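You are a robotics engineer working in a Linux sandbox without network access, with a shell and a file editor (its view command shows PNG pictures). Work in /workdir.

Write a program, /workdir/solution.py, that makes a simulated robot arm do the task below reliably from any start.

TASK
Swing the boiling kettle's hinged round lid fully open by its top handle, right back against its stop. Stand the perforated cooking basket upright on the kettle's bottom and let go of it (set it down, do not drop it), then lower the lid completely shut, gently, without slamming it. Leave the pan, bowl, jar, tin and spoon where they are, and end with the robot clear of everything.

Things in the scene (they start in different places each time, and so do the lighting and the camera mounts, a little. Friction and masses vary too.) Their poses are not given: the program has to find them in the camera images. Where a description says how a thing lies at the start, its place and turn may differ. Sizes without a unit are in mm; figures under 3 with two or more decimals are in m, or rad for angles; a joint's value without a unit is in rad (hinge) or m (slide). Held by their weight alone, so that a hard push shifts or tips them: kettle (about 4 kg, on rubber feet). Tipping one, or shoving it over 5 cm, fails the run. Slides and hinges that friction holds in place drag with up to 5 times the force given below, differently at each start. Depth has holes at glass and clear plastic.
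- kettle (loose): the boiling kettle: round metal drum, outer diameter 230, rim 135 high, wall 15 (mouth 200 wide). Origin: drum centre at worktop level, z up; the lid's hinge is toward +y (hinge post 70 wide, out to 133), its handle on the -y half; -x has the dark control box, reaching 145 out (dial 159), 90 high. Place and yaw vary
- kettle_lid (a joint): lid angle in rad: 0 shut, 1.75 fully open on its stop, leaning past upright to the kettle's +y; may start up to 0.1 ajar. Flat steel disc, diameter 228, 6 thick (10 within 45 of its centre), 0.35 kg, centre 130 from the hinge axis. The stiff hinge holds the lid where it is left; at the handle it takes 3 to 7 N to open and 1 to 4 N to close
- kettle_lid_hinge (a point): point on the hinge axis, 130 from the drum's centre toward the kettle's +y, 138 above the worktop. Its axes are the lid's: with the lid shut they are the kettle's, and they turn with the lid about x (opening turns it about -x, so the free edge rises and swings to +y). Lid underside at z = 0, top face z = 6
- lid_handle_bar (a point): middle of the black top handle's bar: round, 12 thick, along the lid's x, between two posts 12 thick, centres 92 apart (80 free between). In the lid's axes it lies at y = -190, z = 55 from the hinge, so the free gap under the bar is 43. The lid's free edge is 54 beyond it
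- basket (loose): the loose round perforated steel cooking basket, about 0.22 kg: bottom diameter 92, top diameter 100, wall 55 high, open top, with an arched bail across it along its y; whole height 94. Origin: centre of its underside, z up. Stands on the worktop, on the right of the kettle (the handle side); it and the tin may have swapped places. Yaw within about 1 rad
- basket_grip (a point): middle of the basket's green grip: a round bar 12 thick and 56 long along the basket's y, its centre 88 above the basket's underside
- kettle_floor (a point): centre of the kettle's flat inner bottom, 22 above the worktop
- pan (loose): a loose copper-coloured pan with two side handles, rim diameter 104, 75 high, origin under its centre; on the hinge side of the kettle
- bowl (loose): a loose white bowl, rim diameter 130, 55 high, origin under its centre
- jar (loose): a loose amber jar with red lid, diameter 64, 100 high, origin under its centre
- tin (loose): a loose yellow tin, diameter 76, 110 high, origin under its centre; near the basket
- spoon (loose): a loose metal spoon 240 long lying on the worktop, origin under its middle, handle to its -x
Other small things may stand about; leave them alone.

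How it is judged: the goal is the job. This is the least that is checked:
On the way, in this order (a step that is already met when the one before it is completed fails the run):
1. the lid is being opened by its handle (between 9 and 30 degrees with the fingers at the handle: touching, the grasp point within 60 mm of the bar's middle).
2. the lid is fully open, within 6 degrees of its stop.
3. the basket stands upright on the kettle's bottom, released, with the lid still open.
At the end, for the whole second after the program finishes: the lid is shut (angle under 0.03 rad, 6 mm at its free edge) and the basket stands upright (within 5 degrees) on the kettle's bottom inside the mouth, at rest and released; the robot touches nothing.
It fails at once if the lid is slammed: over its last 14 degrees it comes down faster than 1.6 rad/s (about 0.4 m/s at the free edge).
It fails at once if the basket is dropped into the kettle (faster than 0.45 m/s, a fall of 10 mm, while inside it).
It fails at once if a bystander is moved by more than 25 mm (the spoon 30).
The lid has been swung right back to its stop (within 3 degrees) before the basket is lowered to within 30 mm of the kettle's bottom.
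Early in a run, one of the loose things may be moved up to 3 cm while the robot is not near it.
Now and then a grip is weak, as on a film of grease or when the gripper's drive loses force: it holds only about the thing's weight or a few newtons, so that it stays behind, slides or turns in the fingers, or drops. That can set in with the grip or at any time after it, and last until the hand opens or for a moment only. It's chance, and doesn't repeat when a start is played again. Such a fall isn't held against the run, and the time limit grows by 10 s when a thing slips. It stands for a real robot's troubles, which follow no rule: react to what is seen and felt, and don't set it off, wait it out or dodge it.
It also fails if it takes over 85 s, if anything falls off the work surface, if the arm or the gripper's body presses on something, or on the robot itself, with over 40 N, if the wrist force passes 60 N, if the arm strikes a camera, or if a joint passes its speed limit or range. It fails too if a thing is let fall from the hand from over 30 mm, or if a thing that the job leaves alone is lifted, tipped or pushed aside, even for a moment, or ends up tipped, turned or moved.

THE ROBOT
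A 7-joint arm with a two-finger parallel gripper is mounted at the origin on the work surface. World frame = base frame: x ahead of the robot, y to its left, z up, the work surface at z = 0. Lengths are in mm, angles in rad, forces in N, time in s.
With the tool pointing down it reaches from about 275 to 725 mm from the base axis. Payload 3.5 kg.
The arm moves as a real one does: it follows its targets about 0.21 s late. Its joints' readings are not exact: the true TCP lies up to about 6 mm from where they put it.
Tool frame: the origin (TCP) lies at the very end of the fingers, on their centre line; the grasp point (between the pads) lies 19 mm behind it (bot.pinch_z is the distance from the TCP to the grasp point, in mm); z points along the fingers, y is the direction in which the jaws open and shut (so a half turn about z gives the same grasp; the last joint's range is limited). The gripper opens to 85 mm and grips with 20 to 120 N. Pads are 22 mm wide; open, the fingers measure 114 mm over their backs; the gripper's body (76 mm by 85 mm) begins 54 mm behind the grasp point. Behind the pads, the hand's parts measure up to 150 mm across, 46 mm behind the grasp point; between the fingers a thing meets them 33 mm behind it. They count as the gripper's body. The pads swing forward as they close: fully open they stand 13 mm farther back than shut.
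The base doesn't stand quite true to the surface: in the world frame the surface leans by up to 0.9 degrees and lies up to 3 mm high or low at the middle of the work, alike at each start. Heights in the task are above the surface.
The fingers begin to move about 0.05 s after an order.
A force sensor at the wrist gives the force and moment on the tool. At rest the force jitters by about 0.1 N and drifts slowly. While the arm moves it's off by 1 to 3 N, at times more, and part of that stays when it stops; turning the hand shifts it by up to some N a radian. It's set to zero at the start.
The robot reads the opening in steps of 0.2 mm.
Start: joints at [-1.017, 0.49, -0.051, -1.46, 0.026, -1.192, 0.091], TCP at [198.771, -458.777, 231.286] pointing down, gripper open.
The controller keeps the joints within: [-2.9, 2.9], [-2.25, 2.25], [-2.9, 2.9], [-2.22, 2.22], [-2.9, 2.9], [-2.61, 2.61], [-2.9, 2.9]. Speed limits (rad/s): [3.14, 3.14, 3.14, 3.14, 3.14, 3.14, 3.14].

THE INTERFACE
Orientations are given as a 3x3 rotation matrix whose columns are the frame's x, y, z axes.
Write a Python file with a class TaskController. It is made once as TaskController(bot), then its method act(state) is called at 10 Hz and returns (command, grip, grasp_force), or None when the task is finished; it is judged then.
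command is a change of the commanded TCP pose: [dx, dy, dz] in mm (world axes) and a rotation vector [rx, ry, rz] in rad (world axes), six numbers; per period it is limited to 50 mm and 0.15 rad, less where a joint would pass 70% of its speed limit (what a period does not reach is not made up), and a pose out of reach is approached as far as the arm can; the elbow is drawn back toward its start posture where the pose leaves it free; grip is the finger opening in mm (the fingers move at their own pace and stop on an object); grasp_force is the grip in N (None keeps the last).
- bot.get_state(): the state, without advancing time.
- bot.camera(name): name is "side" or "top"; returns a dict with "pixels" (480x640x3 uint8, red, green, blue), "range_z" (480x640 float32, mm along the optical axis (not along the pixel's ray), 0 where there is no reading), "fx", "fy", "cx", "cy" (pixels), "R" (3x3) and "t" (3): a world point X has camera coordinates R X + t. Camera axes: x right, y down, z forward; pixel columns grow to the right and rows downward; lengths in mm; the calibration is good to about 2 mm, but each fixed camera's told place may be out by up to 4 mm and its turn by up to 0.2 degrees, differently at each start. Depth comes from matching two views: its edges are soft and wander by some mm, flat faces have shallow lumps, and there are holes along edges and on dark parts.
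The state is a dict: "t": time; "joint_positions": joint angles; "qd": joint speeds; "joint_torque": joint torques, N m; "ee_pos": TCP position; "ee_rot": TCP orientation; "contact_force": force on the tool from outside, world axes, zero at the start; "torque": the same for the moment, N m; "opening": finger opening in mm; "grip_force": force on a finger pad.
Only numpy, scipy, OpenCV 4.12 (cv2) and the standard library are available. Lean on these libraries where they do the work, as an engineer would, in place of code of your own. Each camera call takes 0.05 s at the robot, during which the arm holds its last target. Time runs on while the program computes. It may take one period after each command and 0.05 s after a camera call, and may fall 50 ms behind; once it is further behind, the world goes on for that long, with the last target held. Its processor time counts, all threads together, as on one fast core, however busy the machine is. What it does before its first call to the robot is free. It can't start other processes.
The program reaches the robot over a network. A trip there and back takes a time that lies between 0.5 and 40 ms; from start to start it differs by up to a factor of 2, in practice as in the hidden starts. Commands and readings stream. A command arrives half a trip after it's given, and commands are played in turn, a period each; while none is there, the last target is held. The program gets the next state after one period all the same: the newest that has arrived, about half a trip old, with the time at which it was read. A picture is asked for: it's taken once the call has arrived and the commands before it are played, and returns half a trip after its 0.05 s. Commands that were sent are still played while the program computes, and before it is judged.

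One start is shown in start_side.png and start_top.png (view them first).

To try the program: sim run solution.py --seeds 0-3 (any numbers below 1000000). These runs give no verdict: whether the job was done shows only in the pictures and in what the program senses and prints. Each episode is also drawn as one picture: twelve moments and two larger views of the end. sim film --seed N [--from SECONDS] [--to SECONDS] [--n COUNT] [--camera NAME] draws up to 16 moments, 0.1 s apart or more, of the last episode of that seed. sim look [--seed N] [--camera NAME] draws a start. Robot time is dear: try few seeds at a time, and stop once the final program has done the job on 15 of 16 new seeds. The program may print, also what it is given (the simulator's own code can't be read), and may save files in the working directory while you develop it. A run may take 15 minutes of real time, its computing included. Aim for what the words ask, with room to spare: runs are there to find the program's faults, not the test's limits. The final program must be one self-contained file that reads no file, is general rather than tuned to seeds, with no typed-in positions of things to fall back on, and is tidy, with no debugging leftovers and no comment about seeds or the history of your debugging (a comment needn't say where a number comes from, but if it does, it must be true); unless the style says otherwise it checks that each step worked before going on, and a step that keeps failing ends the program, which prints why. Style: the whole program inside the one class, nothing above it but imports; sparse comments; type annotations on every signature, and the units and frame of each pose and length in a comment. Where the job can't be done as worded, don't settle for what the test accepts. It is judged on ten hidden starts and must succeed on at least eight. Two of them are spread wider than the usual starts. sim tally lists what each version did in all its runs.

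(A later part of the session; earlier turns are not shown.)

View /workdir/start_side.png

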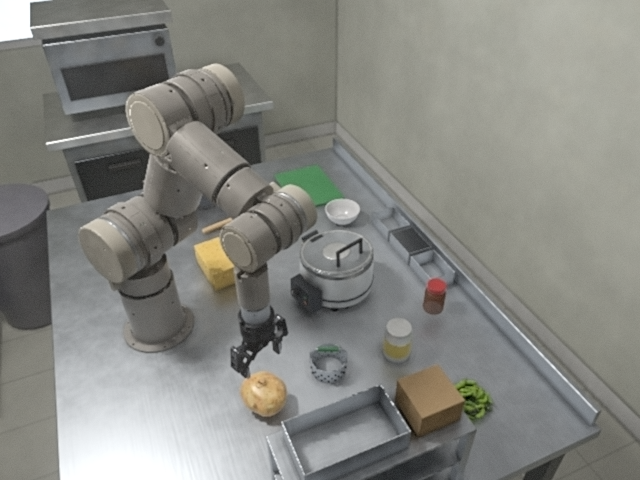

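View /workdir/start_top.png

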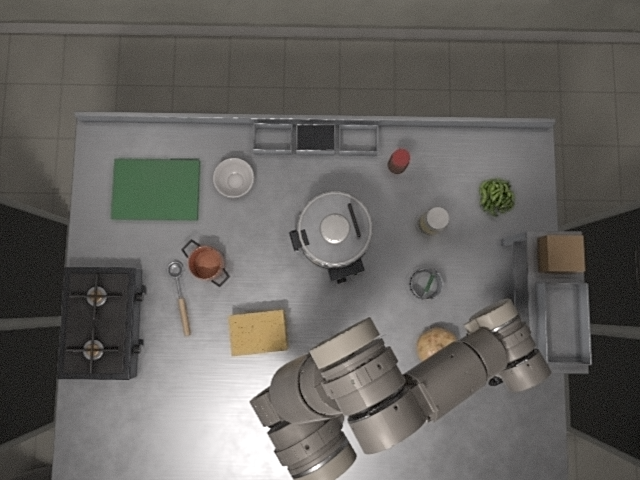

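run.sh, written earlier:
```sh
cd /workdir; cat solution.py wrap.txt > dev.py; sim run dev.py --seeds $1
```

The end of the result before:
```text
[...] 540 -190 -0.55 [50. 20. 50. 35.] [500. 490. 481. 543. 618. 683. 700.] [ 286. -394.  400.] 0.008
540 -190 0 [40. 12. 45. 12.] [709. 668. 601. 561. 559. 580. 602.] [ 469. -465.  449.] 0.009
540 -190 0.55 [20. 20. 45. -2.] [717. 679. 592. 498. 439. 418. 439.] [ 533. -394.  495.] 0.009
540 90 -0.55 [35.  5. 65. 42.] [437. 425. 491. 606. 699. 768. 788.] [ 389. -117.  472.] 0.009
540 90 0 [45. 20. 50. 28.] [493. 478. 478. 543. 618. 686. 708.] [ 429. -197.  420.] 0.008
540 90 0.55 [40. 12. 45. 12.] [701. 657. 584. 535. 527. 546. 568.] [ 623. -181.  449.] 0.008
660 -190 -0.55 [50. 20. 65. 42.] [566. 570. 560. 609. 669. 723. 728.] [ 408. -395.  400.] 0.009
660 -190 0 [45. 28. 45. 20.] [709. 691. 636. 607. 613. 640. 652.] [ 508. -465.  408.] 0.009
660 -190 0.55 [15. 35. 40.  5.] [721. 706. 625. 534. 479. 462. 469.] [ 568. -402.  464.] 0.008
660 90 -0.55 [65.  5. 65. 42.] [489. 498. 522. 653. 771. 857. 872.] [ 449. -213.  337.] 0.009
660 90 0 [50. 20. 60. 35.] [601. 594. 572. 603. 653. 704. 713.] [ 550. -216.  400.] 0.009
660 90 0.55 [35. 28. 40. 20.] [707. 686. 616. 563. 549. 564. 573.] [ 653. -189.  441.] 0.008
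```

```bash
cd /workdir; cat > pl.py <<'E'
import pickle,sys,numpy as np,cv2
np.set_printoptions(precision=1,suppress=True,linewidth=220)
L,V,M=pickle.load(open(sys.argv[1],'rb'));a,b=float(sys.argv[2]),float(sys.argv[3]);k=int(sys.argv[4]) if len(sys.argv)>4 else 1
for l in L[::k]:
    if a<=l['t']<=b:
        x,y,w=l['kettle'];ax=np.array([np.cos(w),np.sin(w),0]);ey=np.array([-np.sin(w),np.cos(w),0])
        r=l['g']-l['shift']-(np.array([x,y,138+l['table']@[x,y,1]])+130*ey);r-=ax*(r@ax);n=np.linalg.norm(r);r/=n;t=np.cross(r,ax);F=l['F']
        print('%.1f %-13s'%(l['t'],l['ph'][-1] if l['ph'] else ''),'th %.3f %.3f r%.1f'%(l['angle'],np.arctan2(r[2],-r@ey)-.282,n),'Ftrx',np.array([F@t,F@r,F@ax]),'F',F,'sh',l['shift'],'g',l['g'],'op %.1f gf %.0f'%(l['opening'],l['grip_force']))
E
sh run.sh 0-1
```

```text
seed 0: stopped at 50.36 s: the program stopped with an error, or used up its computing time (50.36 s)
  peaks (forces smoothed over 0.04 s; joint_speed as a share of its limit): {'wrist_N': 25.87, 'joint_speed': 0.34}
  printed:
    Traceback (most recent call last):
      File "/workdir/dev.py", line 543, in act
        pickle.dump((s._log,s._views,s._msg),open(n,'wb'))
        ~~~~~~~~~~~^^^^^^^^^^^^^^^^^^^^^^^^^^^^^^^^^^^^^^^
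    OSError: [Errno 27] File too large
      0.0 s  kettle at [ 5.3141e+02 -7.1190e+01 -4.3000e-01], lid at 0.08 rad
      2.8 s  kettle at [ 5.3115e+02 -7.1620e+01 -4.3000e-01], lid at 0.09 rad
     13.8 s  lid stopped at 1.845 rad, force 11.7 N (usual 11.7)
     17.5 s     rough 1.774 fine 1.823 0.80
     17.5 s  lid seen at 1.82 rad
     17.5 s     green [ 451. -263.] 17 x 54 h 64
     31.7 s  basket set down -2.6 mm, True
     35.5 s     green [532. -74.] 18 x 54 h 85
     47.1 s  lid stopped at -0.030 rad, force 10.0 N (usual 2.4)
     49.9 s  lid seen at 0.00 rad
     49.9 s  done
    log /workdir/logs/k531_-71.pkl [0.79 0.22 0.87 0.61]
seed 1: stopped at 22.40 s: the program stopped with an error, or used up its computing time (22.4 s)
  peaks (forces smoothed over 0.04 s; joint_speed as a share of its limit): {'wrist_N': 56.09, 'joint_speed': 0.21}
  printed:
    Traceback (most recent call last):
      File "/workdir/dev.py", line 543, in act
        pickle.dump((s._log,s._views,s._msg),open(n,'wb'))
        ~~~~~~~~~~~^^^^^^^^^^^^^^^^^^^^^^^^^^^^^^^^^^^^^^^
    OSError: [Errno 27] File too large
      0.0 s  kettle at [5.7886e+02 5.7200e+01 4.1000e-01], lid at 0.03 rad
      3.6 s  kettle at [5.7887e+02 5.7690e+01 4.1000e-01], lid at 0.02 rad
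      5.4 s  the fingers met something short of the handle
      7.8 s  lid found at -0.01 rad
     10.1 s  the fingers met something short of the handle
     12.5 s  lid found at -0.02 rad
     14.8 s  the fingers met something short of the handle
     17.2 s  lid found at -0.01 rad
     19.5 s  the fingers met something short of the handle
     21.9 s  lid found at -0.02 rad
    Stopped at 21.9 s: the lid would not open to its stop
    log /workdir/logs/k579_57.pkl [0.61 0.22 0.7  0.22]
seed 0 drawn, picture: /workdir/pics/film_17_0.png
seed 1 drawn, picture: /workdir/pics/film_17_1.png
2 run
```

```bash
cd /workdir; ls -la logs; python3 - <<'E'
import pickle,glob
for f in glob.glob('logs/*.pkl'):
    u=pickle._Unpickler(open(f,'rb'))
    try:u.load()
    except Exception as e:
        L=(u.metastack[0] if u.metastack else u.stack)[0];print(len(L));pickle.dump((L,[],[]),open(f,'wb'))
E
python3 - <<'E'
s=open('/workdir/wrap.txt').read()
s=s.replace("{k:v[k] for k in v if k not in('rays','pixels','range_z')}","{k:(v[k].astype(np.uint8) if k=='rgb' else v[k].astype(np.float16) if k in('xy','height') else v[k]) for k in v if k not in('rays','pixels','range_z')}")
s=s.replace("pickle.dump((s._log,s._views,s._msg),open(n,'wb'))","pickle.dump((s._log,[],s._msg),open(n,'wb'))\n            for i,v in enumerate(s._views): pickle.dump(v,open(n[:-4]+'.v%02d'%i,'wb'))")
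open('/workdir/wrap.txt','w').write(s)
E
python3 pl.py logs/k531_-71.pkl 3.5 15;echo; python3 pl.py logs/k579_57.pkl 4 7
```

View /workdir/pics/film_17_0.png

View /workdir/pics/film_17_1.png

```text
total 131080
drwxr-xr-x 2 agent agent     4096 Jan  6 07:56 .
drwxr-xr-x 5 agent agent     4096 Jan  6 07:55 ..
-rw-r--r-- 1 agent agent 67108864 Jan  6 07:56 k531_-71.pkl
-rw-r--r-- 1 agent agent 67108864 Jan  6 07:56 k579_57.pkl
482
198
3.5 _travel       th 0.089 0.185 r257.9 Ftrx [ 0.1  2.2 -3.8] F [-4.3 -0.2  1.1] sh [0. 0. 0.] g [ 477.6 -157.5  261.2] op 33.9 gf 0
3.6 _settle       th 0.089 0.184 r247.6 Ftrx [-0.7  2.1 -4.1] F [-4.7 -0.3  0.3] sh [0. 0. 0.] g [ 485.1 -150.9  256.4] op 33.9 gf 0
3.7 _settle       th 0.089 0.184 r240.8 Ftrx [ 0.3  3.  -3.8] F [-4.5 -0.7  1.6] sh [0. 0. 0.] g [ 490.2 -146.5  253.3] op 33.9 gf 0
3.8 _settle       th 0.089 0.182 r237.6 Ftrx [-0.1  3.  -4. ] F [-4.7 -0.9  1.3] sh [0. 0. 0.] g [ 492.6 -144.7  251.5] op 33.9 gf 0
3.9 _settle       th 0.089 0.181 r236.4 Ftrx [ 0.4  2.7 -4.1] F [-4.7 -0.4  1.5] sh [0. 0. 0.] g [ 493.6 -144.1  250.7] op 33.9 gf 0
4.0 _tare         th 0.089 0.178 r236.8 Ftrx [-3.8  3.4 -2.8] F [-4.5 -3.1 -1.9] sh [0. 0. 0.] g [ 493.7 -144.9  250.3] op 33.9 gf 0
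4.1 _tare         th 0.089 0.177 r236.9 Ftrx [-3.7  3.3 -2.8] F [-4.4 -3.1 -1.8] sh [0. 0. 0.] g [ 493.8 -145.2  250.2] op 33.9 gf 0
4.2 _probe        th 0.089 0.177 r236.9 Ftrx [-0.1  0.   0. ] F [ 0. -0. -0.] sh [0. 0. 0.] g [ 494.  -145.3  250.1] op 33.9 gf 0
4.3 _probe        th 0.089 0.176 r237.0 Ftrx [-0.4 -0.1  0.3] F [ 0.2 -0.2 -0.4] sh [0. 0. 0.] g [ 494.1 -145.5  249.9] op 33.9 gf 0
4.4 _probe        th 0.089 0.174 r235.9 Ftrx [-0.2  0.  -0.6] F [-0.6  0.2 -0.2] sh [0. 0. 0.] g [ 494.1 -144.7  249. ] op 33.9 gf 0
4.5 _probe        th 0.089 0.171 r233.3 Ftrx [-0.2  0.3  0.4] F [ 0.2 -0.5 -0.1] sh [0. 0. 0.] g [ 496.4 -143.4  247.4] op 33.9 gf 0
4.6 _probe        th 0.089 0.167 r230.2 Ftrx [0.1 0.3 0.1] F [-0.  -0.2  0.2] sh [0. 0. 0.] g [ 498.7 -142.   245. ] op 33.9 gf 0
4.7 _probe        th 0.089 0.159 r226.4 Ftrx [0.1 0.6 0.1] F [-0.1 -0.5  0.3] sh [0. 0. 0.] g [ 500.1 -139.7  241.8] op 33.9 gf 0
4.8 _probe        th 0.089 0.151 r222.7 Ftrx [-0.5  0.5  0.1] F [-0.2 -0.7 -0.3] sh [0. 0. 0.] g [ 501.8 -137.5  238.6] op 33.9 gf 0
4.9 _probe        th 0.089 0.143 r219.1 Ftrx [-0.3  0.1  0.6] F [ 0.4 -0.4 -0.2] sh [0. 0. 0.] g [ 503.7 -135.6  235.6] op 33.9 gf 0
5.0 _probe        th 0.089 0.135 r215.5 Ftrx [-0.4  0.3  0.4] F [ 0.2 -0.6 -0.3] sh [0. 0. 0.] g [ 505.5 -133.6  232.6] op 33.9 gf 0
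5.1 _probe        th 0.089 0.127 r212.0 Ftrx [-0.5  0.5 -0.3] F [-0.5 -0.5 -0.2] sh [0. 0. 0.] g [ 507.4 -131.7  229.5] op 33.9 gf 0
5.2 _probe        th 0.089 0.119 r208.4 Ftrx [-0.4  0.8  0.3] F [-0.1 -0.9 -0.1] sh [0. 0. 0.] g [ 509.3 -129.7  226.5] op 33.9 gf 0
5.3 _probe        th 0.089 0.110 r204.9 Ftrx [-0.8  0.1  0.7] F [ 0.5 -0.6 -0.7] sh [0. 0. 0.] g [ 511.3 -127.8  223.4] op 33.9 gf 0
5.4 _probe        th 0.089 0.100 r201.5 Ftrx [-0.4 -0.2 -0.1] F [-0.   0.1 -0.4] sh [0. 0. 0.] g [ 513.1 -126.   220.4] op 33.9 gf 0
5.5 _wait         th 0.089 0.094 r198.8 Ftrx [-0.4  0.4  0.3] F [ 0.  -0.6 -0.2] sh [0. 0. 0.] g [ 514.4 -124.3  218.2] op 33.9 gf 0
5.6 _wait         th 0.089 0.092 r197.7 Ftrx [-0.   0.1  0.2] F [ 0.2 -0.1 -0. ] sh [0. 0. 0.] g [ 515.  -123.7  217.3] op 33.9 gf 0
5.7 _take_handle  th 0.089 0.090 r197.5 Ftrx [-0.3  0.4  0.5] F [ 0.2 -0.6 -0.1] sh [0. 0. 0.] g [ 515.1 -123.7  217. ] op 33.9 gf 0
5.8 _take_handle  th 0.089 0.089 r197.3 Ftrx [-0.2 -0.1  0.2] F [ 0.2 -0.1 -0.3] sh [0. 0. 0.] g [ 515.1 -123.5  216.7] op 31.8 gf 0
5.9 _take_handle  th 0.089 0.088 r197.1 Ftrx [-0.3  0.1  0.3] F [ 0.2 -0.3 -0.2] sh [0. 0. 0.] g [ 515.  -123.3  216.5] op 29.4 gf 0
6.0 _take_handle  th 0.089 0.087 r197.0 Ftrx [-0.2  0.1  0.2] F [ 0.1 -0.2 -0.1] sh [0. 0. 0.] g [ 514.9 -123.3  216.3] op 26.8 gf 0
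6.1 _take_handle  th 0.089 0.088 r196.8 Ftrx [ 2.8 -1.5 -1.1] F [-0.   2.7  2.1] sh [0. 0. 0.] g [ 515.  -123.   216.4] op 24.4 gf 1
6.2 _take_handle  th 0.089 0.090 r196.4 Ftrx [ 2.3 -3.8 -0.5] F [1.3 4.2 0.8] sh [0.1 0.1 0.1] g [ 515.4 -122.6  216.6] op 21.8 gf 2
6.3 _take_handle  th 0.089 0.090 r196.2 Ftrx [ 1.8 -5.5 -0.5] F [ 2.   5.5 -0.3] sh [0.1 0.2 0.2] g [ 515.6 -122.2  216.7] op 19.4 gf 3
6.4 _take_handle  th 0.089 0.091 r196.0 Ftrx [ 1.7 -5.8  0.2] F [ 2.7  5.4 -0.6] sh [0.1 0.3 0.2] g [ 515.7 -122.   216.8] op 16.8 gf 3
6.5 _take_handle  th 0.089 0.091 r195.9 Ftrx [ 1.6 -5.6  0.1] F [ 2.5  5.3 -0.6] sh [0.2 0.3 0.3] g [ 515.9 -121.9  216.9] op 14.5 gf 3
6.6 _take_handle  th 0.089 0.091 r195.8 Ftrx [ 1.8 -5.9  0.4] F [ 2.9  5.5 -0.5] sh [0.2 0.4 0.4] g [ 516.  -121.7  217. ] op 11.9 gf 3
6.7 _take_handle  th 0.089 0.091 r195.9 Ftrx [ 1.6 -6.7  0. ] F [ 2.9  6.2 -0.9] sh [0.2 0.5 0.5] g [ 515.9 -121.7  217. ] op 10.2 gf 39
6.8 _take_handle  th 0.089 0.090 r196.0 Ftrx [ 1.5 -6.3  0.5] F [ 3.1  5.6 -0.9] sh [0.3 0.6 0.5] g [ 515.9 -121.7  217. ] op 10.2 gf 39
6.9 _take_handle  th 0.089 0.090 r196.0 Ftrx [ 1.1 -6.3  0.1] F [ 2.7  5.6 -1.2] sh [0.3 0.7 0.6] g [ 515.9 -121.7  217. ] op 10.2 gf 39
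7.0 _take_handle  th 0.089 0.089 r196.1 Ftrx [ 0.7 -6.2  0.5] F [ 2.9  5.3 -1.6] sh [0.3 0.7 0.7] g [ 515.9 -121.7  217. ] op 10.2 gf 39
7.1 _take_handle  th 0.089 0.089 r196.1 Ftrx [ 0.1 -6.5  0.3] F [ 2.8  5.4 -2.2] sh [0.3 0.8 0.7] g [ 515.9 -121.7  217. ] op 10.2 gf 39
7.2 _take_handle  th 0.089 0.089 r196.1 Ftrx [-0.2 -6.3  0.5] F [ 2.9  5.1 -2.5] sh [0.4 0.8 0.7] g [ 515.9 -121.7  217. ] op 10.2 gf 39
7.3 _swing        th 0.095 0.089 r196.3 Ftrx [-0.7 -6.6  0.8] F [ 3.2  5.  -3. ] sh [0.4 1.  0.7] g [ 515.9 -121.7  217. ] op 10.2 gf 39
7.4 _swing        th 0.107 0.089 r196.5 Ftrx [-0.6 -6.3  0.6] F [ 2.9  4.9 -2.8] sh [0.5 1.1 0.6] g [ 515.9 -121.7  217. ] op 10.2 gf 39
7.5 _swing        th 0.125 0.089 r196.5 Ftrx [ 0.1 -3.   1.1] F [ 2.2  2.2 -1. ] sh [0.5 1.2 0.6] g [ 515.9 -121.6  217.1] op 10.2 gf 39
7.6 _swing        th 0.149 0.090 r196.7 Ftrx [-6.8 -7.1  2.2] F [ 3.7  2.9 -8.9] sh [0.6 1.4 0.5] g [ 516.  -121.5  217.2] op 10.2 gf 39
7.7 _swing        th 0.179 0.103 r196.9 Ftrx [-7.6 -7.7 -1.3] F [ 0.6  4.5 -9.9] sh [0.7 1.6 0.4] g [ 516.4 -120.7  219.5] op 10.2 gf 39
7.8 _swing        th 0.215 0.123 r197.2 Ftrx [-7.6 -8.  -1.3] F [  0.6   4.5 -10.2] sh [0.8 1.8 0.3] g [ 516.9 -119.3  223.2] op 10.2 gf 39
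7.9 _swing        th 0.257 0.147 r197.5 Ftrx [-6.7 -7.4 -2.1] F [-0.3  4.5 -9.2] sh [0.9 2.  0.2] g [ 517.6 -117.5  227.5] op 10.2 gf 39
8.0 _swing        th 0.305 0.175 r197.6 Ftrx [-7.6 -5.3 -2.3] F [-1.5  2.2 -9.1] sh [0.9 2.1 0.1] g [ 518.5 -115.3  232.5] op 10.2 gf 39
8.1 _swing        th 0.355 0.208 r197.6 Ftrx [-7.1 -4.  -2.2] F [-1.9  1.1 -8.1] sh [0.9 2.2 0.1] g [ 519.7 -112.5  238.4] op 10.2 gf 39
8.2 _swing        th 0.405 0.248 r197.7 Ftrx [-6.8 -2.2 -3.3] F [-3.6  0.  -7. ] sh [0.9 2.3 0.1] g [ 521.1 -108.9  245.1] op 10.2 gf 40
8.3 _swing        th 0.455 0.292 r197.7 Ftrx [-7.3 -0.8 -2.4] F [-3.6 -2.  -6.5] sh [0.9 2.3 0.1] g [ 522.8 -104.7  252.7] op 10.2 gf 40
8.4 _swing        th 0.505 0.340 r197.8 Ftrx [-7.   0.3 -2.2] F [-3.8 -3.  -5.6] sh [0.8 2.3 0.1] g [524.8 -99.8 260.5] op 10.2 gf 40
8.5 _swing        th 0.555 0.388 r198.1 Ftrx [-7.5 -0.6 -0.1] F [-1.8 -3.8 -6.3] sh [0.8 2.3 0.1] g [527.  -94.8 268.2] op 10.2 gf 40
8.6 _swing        th 0.605 0.434 r198.2 Ftrx [-9.3  1.1  3.6] F [ 0.4 -7.8 -6.3] sh [0.9 2.3 0.1] g [529.1 -89.4 275.4] op 10.2 gf 40
8.7 _swing        th 0.655 0.482 r198.3 Ftrx [-8.9  2.7  3.7] F [ 0.  -8.9 -4.6] sh [1.  2.2 0.1] g [531.4 -83.6 282.4] op 10.2 gf 40
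8.8 _swing        th 0.705 0.530 r198.5 Ftrx [-9.2  2.4  2.7] F [-1.  -8.7 -4.6] sh [1.  2.2 0.1] g [534.1 -77.5 289.4] op 10.2 gf 40
8.9 _swing        th 0.755 0.579 r198.8 Ftrx [-10.5   3.1   2.1] F [-2.2 -9.9 -4.5] sh [1.  2.1 0.2] g [536.9 -71.1 296.2] op 10.2 gf 40
9.0 _swing        th 0.805 0.634 r199.2 Ftrx [-9.2  3.6 -0.8] F [-4.6 -8.3 -2.7] sh [1.  2.1 0.2] g [540.3 -63.6 303.4] op 10.2 gf 40
9.1 _swing        th 0.855 0.682 r199.4 Ftrx [-10.2   4.6  -1.5] F [-5.9 -9.4 -2.1] sh [1.  2.  0.3] g [543.5 -56.8 309.4] op 10.2 gf 40
9.2 _swing        th 0.905 0.730 r199.3 Ftrx [-11.3   6.8  -3.6] F [ -8.7 -10.5  -0.3] sh [0.8 1.9 0.5] g [546.6 -49.7 314.7] op 10.2 gf 40
9.3 _swing        th 0.955 0.778 r199.4 Ftrx [-11.    7.9  -3.6] F [ -8.8 -10.8   1.5] sh [0.7 1.9 0.7] g [550.2 -42.3 319.9] op 10.2 gf 40
9.4 _swing        th 1.005 0.828 r199.1 Ftrx [-10.6   8.9  -4.1] F [ -9.3 -10.5   3.3] sh [0.6 1.8 1. ] g [554.  -34.4 324.5] op 10.2 gf 40
9.5 _swing        th 1.055 0.878 r199.1 Ftrx [-11.1   7.9  -3. ] F [ -8.2 -10.9   2.8] sh [0.5 1.7 1.2] g [558.  -26.4 329. ] op 10.2 gf 40
9.6 _swing        th 1.105 0.928 r199.1 Ftrx [-10.8  10.1  -2.5] F [ -7.9 -11.4   5.6] sh [0.4 1.6 1.6] g [561.9 -18.3 333. ] op 10.2 gf 40
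9.7 _swing        th 1.155 0.978 r199.1 Ftrx [-12.1   9.5  -2.7] F [ -8.4 -12.    5.4] sh [0.3 1.6 1.9] g [565.9  -9.9 336.6] op 10.2 gf 40
9.8 _swing        th 1.205 1.028 r199.2 Ftrx [-11.7  10.9  -4.1] F [ -9.6 -11.2   7.5] sh [0.2 1.5 2.2] g [570.   -1.4 339.9] op 10.2 gf 40
9.9 _swing        th 1.255 1.077 r199.1 Ftrx [-11.6  11.5  -5.8] F [-10.9 -10.1   8.8] sh [-0.   1.5  2.6] g [574.    7.3 342.5] op 10.2 gf 40
10.0 _swing        th 1.305 1.127 r199.4 Ftrx [-12.   12.1  -6.4] F [-11.5  -9.9  10. ] sh [-0.2  1.5  3. ] g [578.3  16.  345. ] op 10.2 gf 40
10.1 _swing        th 1.355 1.175 r199.6 Ftrx [-12.2  14.   -6.5] F [-11.6  -9.8  12.5] sh [-0.4  1.6  3.5] g [582.2  24.5 347. ] op 10.2 gf 40
10.2 _swing        th 1.405 1.221 r200.0 Ftrx [-12.9  14.4  -8. ] F [-13.   -9.3  13.5] sh [-0.7  1.6  4.1] g [586.3  32.6 348.8] op 10.2 gf 40
10.3 _swing        th 1.454 1.272 r200.1 Ftrx [-13.4  16.   -6.8] F [-11.9  -9.6  15.7] sh [-0.9  1.7  4.6] g [590.4  41.9 349.9] op 10.2 gf 40
10.4 _swing        th 1.495 1.323 r200.4 Ftrx [-13.   17.6  -7.2] F [-11.7  -8.3  18.1] sh [-1.1  1.8  5.3] g [594.9  51.1 350.7] op 10.2 gf 40
10.5 _swing        th 1.531 1.373 r200.5 Ftrx [-13.9  19.4  -7. ] F [-11.4  -8.2  20.5] sh [-1.3  2.   6. ] g [598.9  60.3 351. ] op 10.2 gf 40
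10.6 _swing        th 1.561 1.421 r200.6 Ftrx [-14.3  20.7  -6.6] F [-10.7  -7.7  22.4] sh [-1.4  2.1  6.7] g [602.9  69.2 350.8] op 10.2 gf 41
10.7 _swing        th 1.586 1.465 r200.7 Ftrx [-14.3  21.5  -5.8] F [-9.5 -7.  23.7] sh [-1.5  2.3  7.5] g [606.4  77.3 350.3] op 10.2 gf 40
10.8 _swing        th 1.608 1.502 r200.6 Ftrx [-14.5  20.3  -5.6] F [-9.2 -6.7 22.9] sh [-1.6  2.6  8.3] g [609.2  84.2 349.5] op 10.2 gf 40
10.9 _swing        th 1.626 1.535 r200.6 Ftrx [-12.9  18.5  -2.7] F [-5.7 -6.2 21.1] sh [-1.6  2.7  8.9] g [611.7  90.3 348.6] op 10.2 gf 40
11.0 _swing        th 1.642 1.563 r200.5 Ftrx [-13.3  17.5  -4. ] F [-6.9 -5.7 20.4] sh [-1.6  2.9  9.5] g [613.7  95.5 347.8] op 10.2 gf 40
11.1 _swing        th 1.655 1.587 r200.4 Ftrx [-13.7  15.7  -3.7] F [-6.8 -6.2 19. ] sh [-1.6  3.1 10.1] g [615.4  99.9 346.9] op 10.2 gf 40
11.2 _swing        th 1.666 1.607 r200.3 Ftrx [-12.5  14.3  -3.1] F [-5.9 -5.5 17.5] sh [-1.6  3.3 10.6] g [616.9 103.6 346.1] op 10.2 gf 40
11.3 _swing        th 1.676 1.624 r200.2 Ftrx [-13.2  13.4  -1.2] F [-4.5 -6.8 17. ] sh [-1.5  3.4 11. ] g [618.2 106.8 345.3] op 10.2 gf 40
11.4 _swing        th 1.684 1.641 r200.2 Ftrx [-13.   12.3   0.5] F [-2.8 -7.4 16. ] sh [-1.5  3.6 11.4] g [619.5 109.7 344.5] op 10.2 gf 40
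11.5 _swing        th 1.691 1.656 r200.0 Ftrx [-12.4  11.8   2. ] F [-1.3 -7.5 15.4] sh [-1.4  3.7 11.8] g [620.6 112.5 343.7] op 10.2 gf 40
11.6 _swing        th 1.698 1.667 r199.9 Ftrx [-12.7  11.1   2.4] F [-1. -8. 15.] sh [-1.3  3.8 12.2] g [621.5 114.5 343.1] op 10.2 gf 39
11.7 _swing        th 1.705 1.676 r199.7 Ftrx [-12.6  10.1   3.1] F [-0.4 -8.4 14.1] sh [-1.2  3.9 12.5] g [622.1 116.  342.6] op 10.2 gf 39
11.8 _swing        th 1.712 1.684 r199.6 Ftrx [-12.3   8.7   3.4] F [-0.2 -8.7 12.8] sh [-1.1  4.  12.8] g [622.7 117.4 342.2] op 10.2 gf 39
11.9 _swing        th 1.719 1.692 r199.5 Ftrx [-12.1   8.    3.9] F [ 0.2 -8.9 12.2] sh [-0.9  4.  13. ] g [623.3 118.8 341.7] op 9.9 gf 39
12.0 _swing        th 1.726 1.699 r199.5 Ftrx [-12.2   6.5   3.7] F [-0.2 -9.3 10.8] sh [-0.8  4.1 13.2] g [623.9 120.1 341.3] op 9.9 gf 39
12.1 _swing        th 1.733 1.707 r199.5 Ftrx [-11.9   6.8   3.7] F [-0.  -8.9 11. ] sh [-0.7  4.1 13.4] g [624.6 121.4 340.9] op 9.9 gf 39
12.2 _swing        th 1.740 1.714 r199.4 Ftrx [-12.    6.4   3.1] F [-0.6 -8.9 10.8] sh [-0.6  4.1 13.6] g [625.2 122.7 340.4] op 9.9 gf 39
12.3 _swing        th 1.747 1.721 r199.4 Ftrx [-11.7   6.3   2.5] F [-1.  -8.3 10.7] sh [-0.6  4.2 13.7] g [625.8 123.9 339.9] op 9.9 gf 39
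12.4 _swing        th 1.754 1.729 r199.3 Ftrx [-11.7   6.    1.7] F [-1.7 -8.  10.4] sh [-0.5  4.3 13.9] g [626.3 125.2 339.4] op 9.9 gf 39
12.5 _swing        th 1.761 1.736 r199.3 Ftrx [-11.1   6.1   2.2] F [-1.  -7.7 10.3] sh [-0.5  4.3 14.1] g [626.9 126.4 338.9] op 9.9 gf 39
12.6 _swing        th 1.768 1.743 r199.2 Ftrx [-11.4   6.    2.1] F [-1.2 -7.8 10.4] sh [-0.4  4.4 14.2] g [627.4 127.6 338.4] op 9.9 gf 39
12.7 _swing        th 1.775 1.750 r199.2 Ftrx [-11.8   5.7   2.3] F [-1.2 -8.3 10.3] sh [-0.3  4.4 14.4] g [628.  128.9 337.9] op 9.9 gf 39
12.8 _swing        th 1.782 1.757 r199.2 Ftrx [-11.    5.8   2.1] F [-1.  -7.4 10.1] sh [-0.3  4.5 14.5] g [628.6 130.1 337.4] op 9.9 gf 39
12.9 _swing        th 1.789 1.765 r199.2 Ftrx [-11.8   5.3   2.1] F [-1.4 -8.2 10.1] sh [-0.2  4.6 14.7] g [629.1 131.3 336.9] op 9.9 gf 39
13.0 _swing        th 1.796 1.772 r199.2 Ftrx [-12.    5.4   2.5] F [-1.1 -8.4 10.4] sh [-0.2  4.6 14.8] g [629.7 132.5 336.4] op 9.9 gf 39
13.1 _swing        th 1.803 1.779 r199.2 Ftrx [-11.3   5.5   1.9] F [-1.3 -7.5 10.2] sh [-0.1  4.7 14.9] g [630.3 133.7 335.8] op 9.9 gf 39
13.2 _swing        th 1.810 1.786 r199.1 Ftrx [-11.8   5.4   2. ] F [-1.4 -7.9 10.3] sh [-0.1  4.7 15.1] g [630.8 135.  335.3] op 9.9 gf 39
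13.3 _swing        th 1.817 1.793 r199.2 Ftrx [-11.8   4.9   1.7] F [-1.7 -7.9 10. ] sh [-0.   4.8 15.2] g [631.4 136.2 334.7] op 9.9 gf 39
13.4 _swing        th 1.824 1.801 r199.2 Ftrx [-11.7   5.2   1.2] F [-2.  -7.5 10.2] sh [-0.   4.9 15.3] g [631.9 137.4 334.1] op 9.9 gf 39
13.5 _swing        th 1.831 1.808 r199.1 Ftrx [-11.4   5.4   0.9] F [-2.1 -7.  10.3] sh [ 0.   4.9 15.4] g [632.5 138.5 333.6] op 9.9 gf 39
13.6 _swing        th 1.838 1.815 r199.1 Ftrx [-11.4   5.1   1.4] F [-1.8 -7.2 10.2] sh [ 0.1  5.  15.6] g [633.  139.7 333. ] op 9.9 gf 39
13.7 _swing        th 1.845 1.822 r199.1 Ftrx [-11.7   4.7   1.5] F [-1.8 -7.6 10. ] sh [ 0.1  5.  15.7] g [633.5 140.8 332.4] op 9.9 gf 39
13.8 _swing        th 1.824 1.828 r199.3 Ftrx [-11.7   4.7   1.3] F [-2.  -7.4 10. ] sh [ 0.1  5.  15.7] g [634.1 141.9 331.9] op 9.9 gf 39
13.9 _wait         th 1.824 1.835 r199.4 Ftrx [-11.9   6.9   1.1] F [-1.8 -6.5 12.1] sh [ 0.1  5.  15.7] g [634.7 143.  331.3] op 9.9 gf 39
14.0 _wait         th 1.824 1.838 r199.5 Ftrx [-10.4   3.3   1.2] F [-1.9 -7.1  8.3] sh [ 0.1  5.  15.7] g [634.8 143.5 331.1] op 9.9 gf 39
14.1 _wait         th 1.824 1.836 r199.6 Ftrx [-8.1  4.5  1.4] F [-0.6 -4.8  8.1] sh [ 0.1  5.  15.7] g [634.8 143.3 331.2] op 9.9 gf 39
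14.2 _wait         th 1.824 1.837 r199.0 Ftrx [-6.1 -3.4  0.8] F [-2.2 -6.7  0.3] sh [ 0.1  5.  15.7] g [634.5 143.2 330.8] op 13.6 gf 0
14.3 _wait         th 1.824 1.839 r197.0 Ftrx [-5.2 -3.9  1.4] F [-1.4 -6.5 -0.6] sh [ 0.1  5.  15.7] g [633.8 142.8 328.8] op 28.3 gf 0
14.4 _wait         th 1.824 1.834 r197.5 Ftrx [-5.6 -3.5  1.9] F [-1.  -6.8 -0.1] sh [ 0.1  5.  15.7] g [633.7 142.1 329.7] op 30.0 gf 0
14.5 _travel       th 1.824 1.831 r197.6 Ftrx [-5.7 -3.3  1.8] F [-1.1 -6.7  0.1] sh [ 0.1  5.  15.7] g [633.6 141.6 330.2] op 30.0 gf 0
14.6 _travel       th 1.824 1.828 r197.7 Ftrx [-5.8 -3.8  1.9] F [-1.2 -7.1 -0.3] sh [ 0.1  5.  15.7] g [633.4 141.4 330.5] op 30.0 gf 0
14.7 _travel       th 1.824 1.829 r198.4 Ftrx [-5.4 -4.4  2.1] F [-1.  -7.1 -1. ] sh [ 0.1  5.  15.7] g [633.2 141.9 331. ] op 30.0 gf 0
14.8 _travel       th 1.824 1.827 r202.8 Ftrx [-5.7 -3.   2.2] F [-0.7 -6.8  0.4] sh [ 0.1  5.  15.7] g [632.1 144.6 334.9] op 30.0 gf 0
14.9 _travel       th 1.824 1.839 r208.1 Ftrx [-6.  -5.   1.9] F [-1.5 -7.8 -1.1] sh [ 0.1  5.  15.7] g [630.2 150.7 338.3] op 30.0 gf 0

4.0 _travel       th 0.016 0.211 r281.3 Ftrx [ 2.5 -1.8  2.5] F [1.2 3.5 1.3] sh [0. 0. 0.] g [609.9 -57.3 277. ] op 33.9 gf 0
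4.1 _travel       th 0.016 0.198 r275.2 Ftrx [ 1.9 -1.1  2.9] F [2.  2.8 1.2] sh [0. 0. 0.] g [609.7 -53.4 270.8] op 33.9 gf 0
4.2 _travel       th 0.016 0.187 r264.7 Ftrx [ 1.9 -1.8  2.5] F [1.3 3.3 0.9] sh [0. 0. 0.] g [608.7 -45.1 263.4] op 33.9 gf 0
4.3 _settle       th 0.016 0.172 r253.6 Ftrx [ 1.8 -1.9  3.2] F [1.9 3.5 0.8] sh [0. 0. 0.] g [608.  -36.5 254.8] op 33.9 gf 0
4.4 _settle       th 0.016 0.156 r242.9 Ftrx [ 2.  -2.4  2.9] F [1.5 3.9 0.8] sh [0. 0. 0.] g [606.9 -28.3 246.7] op 33.9 gf 0
4.5 _settle       th 0.016 0.145 r236.2 Ftrx [ 2.1 -2.9  3.3] F [1.6 4.6 0.7] sh [0. 0. 0.] g [606.1 -23.2 241.6] op 33.9 gf 0
4.6 _settle       th 0.016 0.139 r234.8 Ftrx [ 2.3 -2.5  2.8] F [1.3 4.1 1. ] sh [0. 0. 0.] g [606.3 -22.3 239.6] op 33.9 gf 0
4.7 _tare         th 0.016 0.135 r234.5 Ftrx [ 2.5 -2.3 -0. ] F [-1.3  2.8  1.4] sh [0. 0. 0.] g [606.5 -22.4 238.7] op 33.9 gf 0
4.8 _tare         th 0.016 0.134 r234.1 Ftrx [ 2.7 -2.5  0.2] F [-1.2  3.1  1.5] sh [0. 0. 0.] g [606.4 -22.1 238.3] op 33.9 gf 0
4.9 _probe        th 0.016 0.134 r233.8 Ftrx [-0.   0.2 -0.1] F [ 0.  -0.2  0.1] sh [0. 0. 0.] g [606.2 -21.9 238.1] op 33.9 gf 0
5.0 _probe        th 0.016 0.134 r233.3 Ftrx [ 0.1  0.4 -0.2] F [-0.1 -0.4  0.3] sh [0. 0. 0.] g [605.9 -21.6 237.9] op 33.9 gf 0
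5.1 _probe        th 0.016 0.133 r233.0 Ftrx [ 0.3  0.4 -0.1] F [-0.  -0.3  0.4] sh [0. 0. 0.] g [606.3 -21.2 237.7] op 33.9 gf 0
5.2 _probe        th 0.016 0.130 r231.8 Ftrx [0.5 0.2 0.2] F [0.2 0.1 0.6] sh [0. 0. 0.] g [607.1 -19.9 236.6] op 33.9 gf 0
5.3 _probe        th 0.016 0.121 r228.8 Ftrx [ 2.4  7.6 -1.8] F [ 0.7 -6.2  5.2] sh [0. 0. 0.] g [606.8 -17.9 233.5] op 33.9 gf 4
5.4 _wait         th 0.016 0.107 r228.1 Ftrx [ 1.1 13.6 -2.6] F [  2.5 -12.2   6.2] sh [0. 0. 0.] g [607.2 -18.5 230.2] op 33.9 gf 6
5.5 _wait         th 0.016 0.100 r228.2 Ftrx [-2.3 15.9 -1.2] F [  5.2 -14.8   3.8] sh [0. 0. 0.] g [607.4 -19.1 228.8] op 32.6 gf 6
5.6 _wait         th 0.016 0.105 r228.3 Ftrx [-0.8  8.9 -0.5] F [ 2.9 -8.   2.6] sh [0. 0. 0.] g [606.9 -18.8 229.9] op 30.0 gf 4
5.7 _wait         th 0.016 0.113 r227.5 Ftrx [-0.9  4.1 -0.3] F [ 1.4 -3.9  0.7] sh [0. 0. 0.] g [606.3 -17.6 231.2] op 30.0 gf 2
5.8 _travel       th 0.016 0.115 r227.2 Ftrx [-0.5  2.6 -0.2] F [ 0.8 -2.4  0.5] sh [0. 0. 0.] g [606.  -17.2 231.6] op 30.0 gf 1
5.9 _travel       th 0.016 0.117 r227.0 Ftrx [-0.3  1.8 -0.6] F [ 0.2 -1.9  0.4] sh [0. 0. 0.] g [605.8 -16.9 231.9] op 30.0 gf 1
6.0 _travel       th 0.016 0.120 r227.2 Ftrx [-0.3 -0.5 -0.3] F [-0.4  0.2 -0.5] sh [0. 0. 0.] g [605.6 -16.9 232.6] op 30.0 gf 0
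6.1 _travel       th 0.016 0.129 r229.2 Ftrx [-0.3 -0.6  0.1] F [-0.1  0.4 -0.5] sh [0. 0. 0.] g [605.7 -18.1 235.3] op 30.0 gf 0
6.2 _travel       th 0.016 0.143 r234.5 Ftrx [ 0.7 -0.9  0.1] F [-0.4  1.   0.3] sh [0. 0. 0.] g [605.8 -21.8 240.4] op 30.0 gf 0
6.3 _travel       th 0.016 0.160 r243.4 Ftrx [-0.7 -0.6 -0.5] F [-0.6  0.1 -0.9] sh [0. 0. 0.] g [606.3 -28.7 247.8] op 30.0 gf 0
6.4 _travel       th 0.016 0.181 r253.5 Ftrx [ 0.3 -0.1  0.1] F [0.1 0.2 0.2] sh [0. 0. 0.] g [607.  -35.7 257. ] op 30.0 gf 0
6.5 _settle       th 0.016 0.200 r262.7 Ftrx [-0.1  0.7 -0.3] F [ 0.  -0.8  0.3] sh [0. 0. 0.] g [607.6 -41.9 265.5] op 30.0 gf 0
6.6 _settle       th 0.016 0.212 r268.7 Ftrx [-0.1  0.1 -0.1] F [-0.  -0.1 -0.1] sh [0. 0. 0.] g [607.7 -46.  271.2] op 30.0 gf 0
6.7 _settle       th 0.016 0.219 r271.8 Ftrx [ 0.   0.6 -0.7] F [-0.4 -0.7  0.3] sh [0. 0. 0.] g [607.5 -48.1 274.3] op 30.0 gf 0
6.8 _settle       th 0.016 0.223 r272.9 Ftrx [-0.3 -0.2  0.1] F [ 0.1  0.  -0.4] sh [0. 0. 0.] g [607.4 -48.8 275.7] op 30.0 gf 0
6.9 _travel       th 0.016 0.224 r273.5 Ftrx [-0.1 -0.3 -0.1] F [-0.2  0.2 -0.3] sh [0. 0. 0.] g [607.3 -49.1 276.3] op 30.0 gf 0
```

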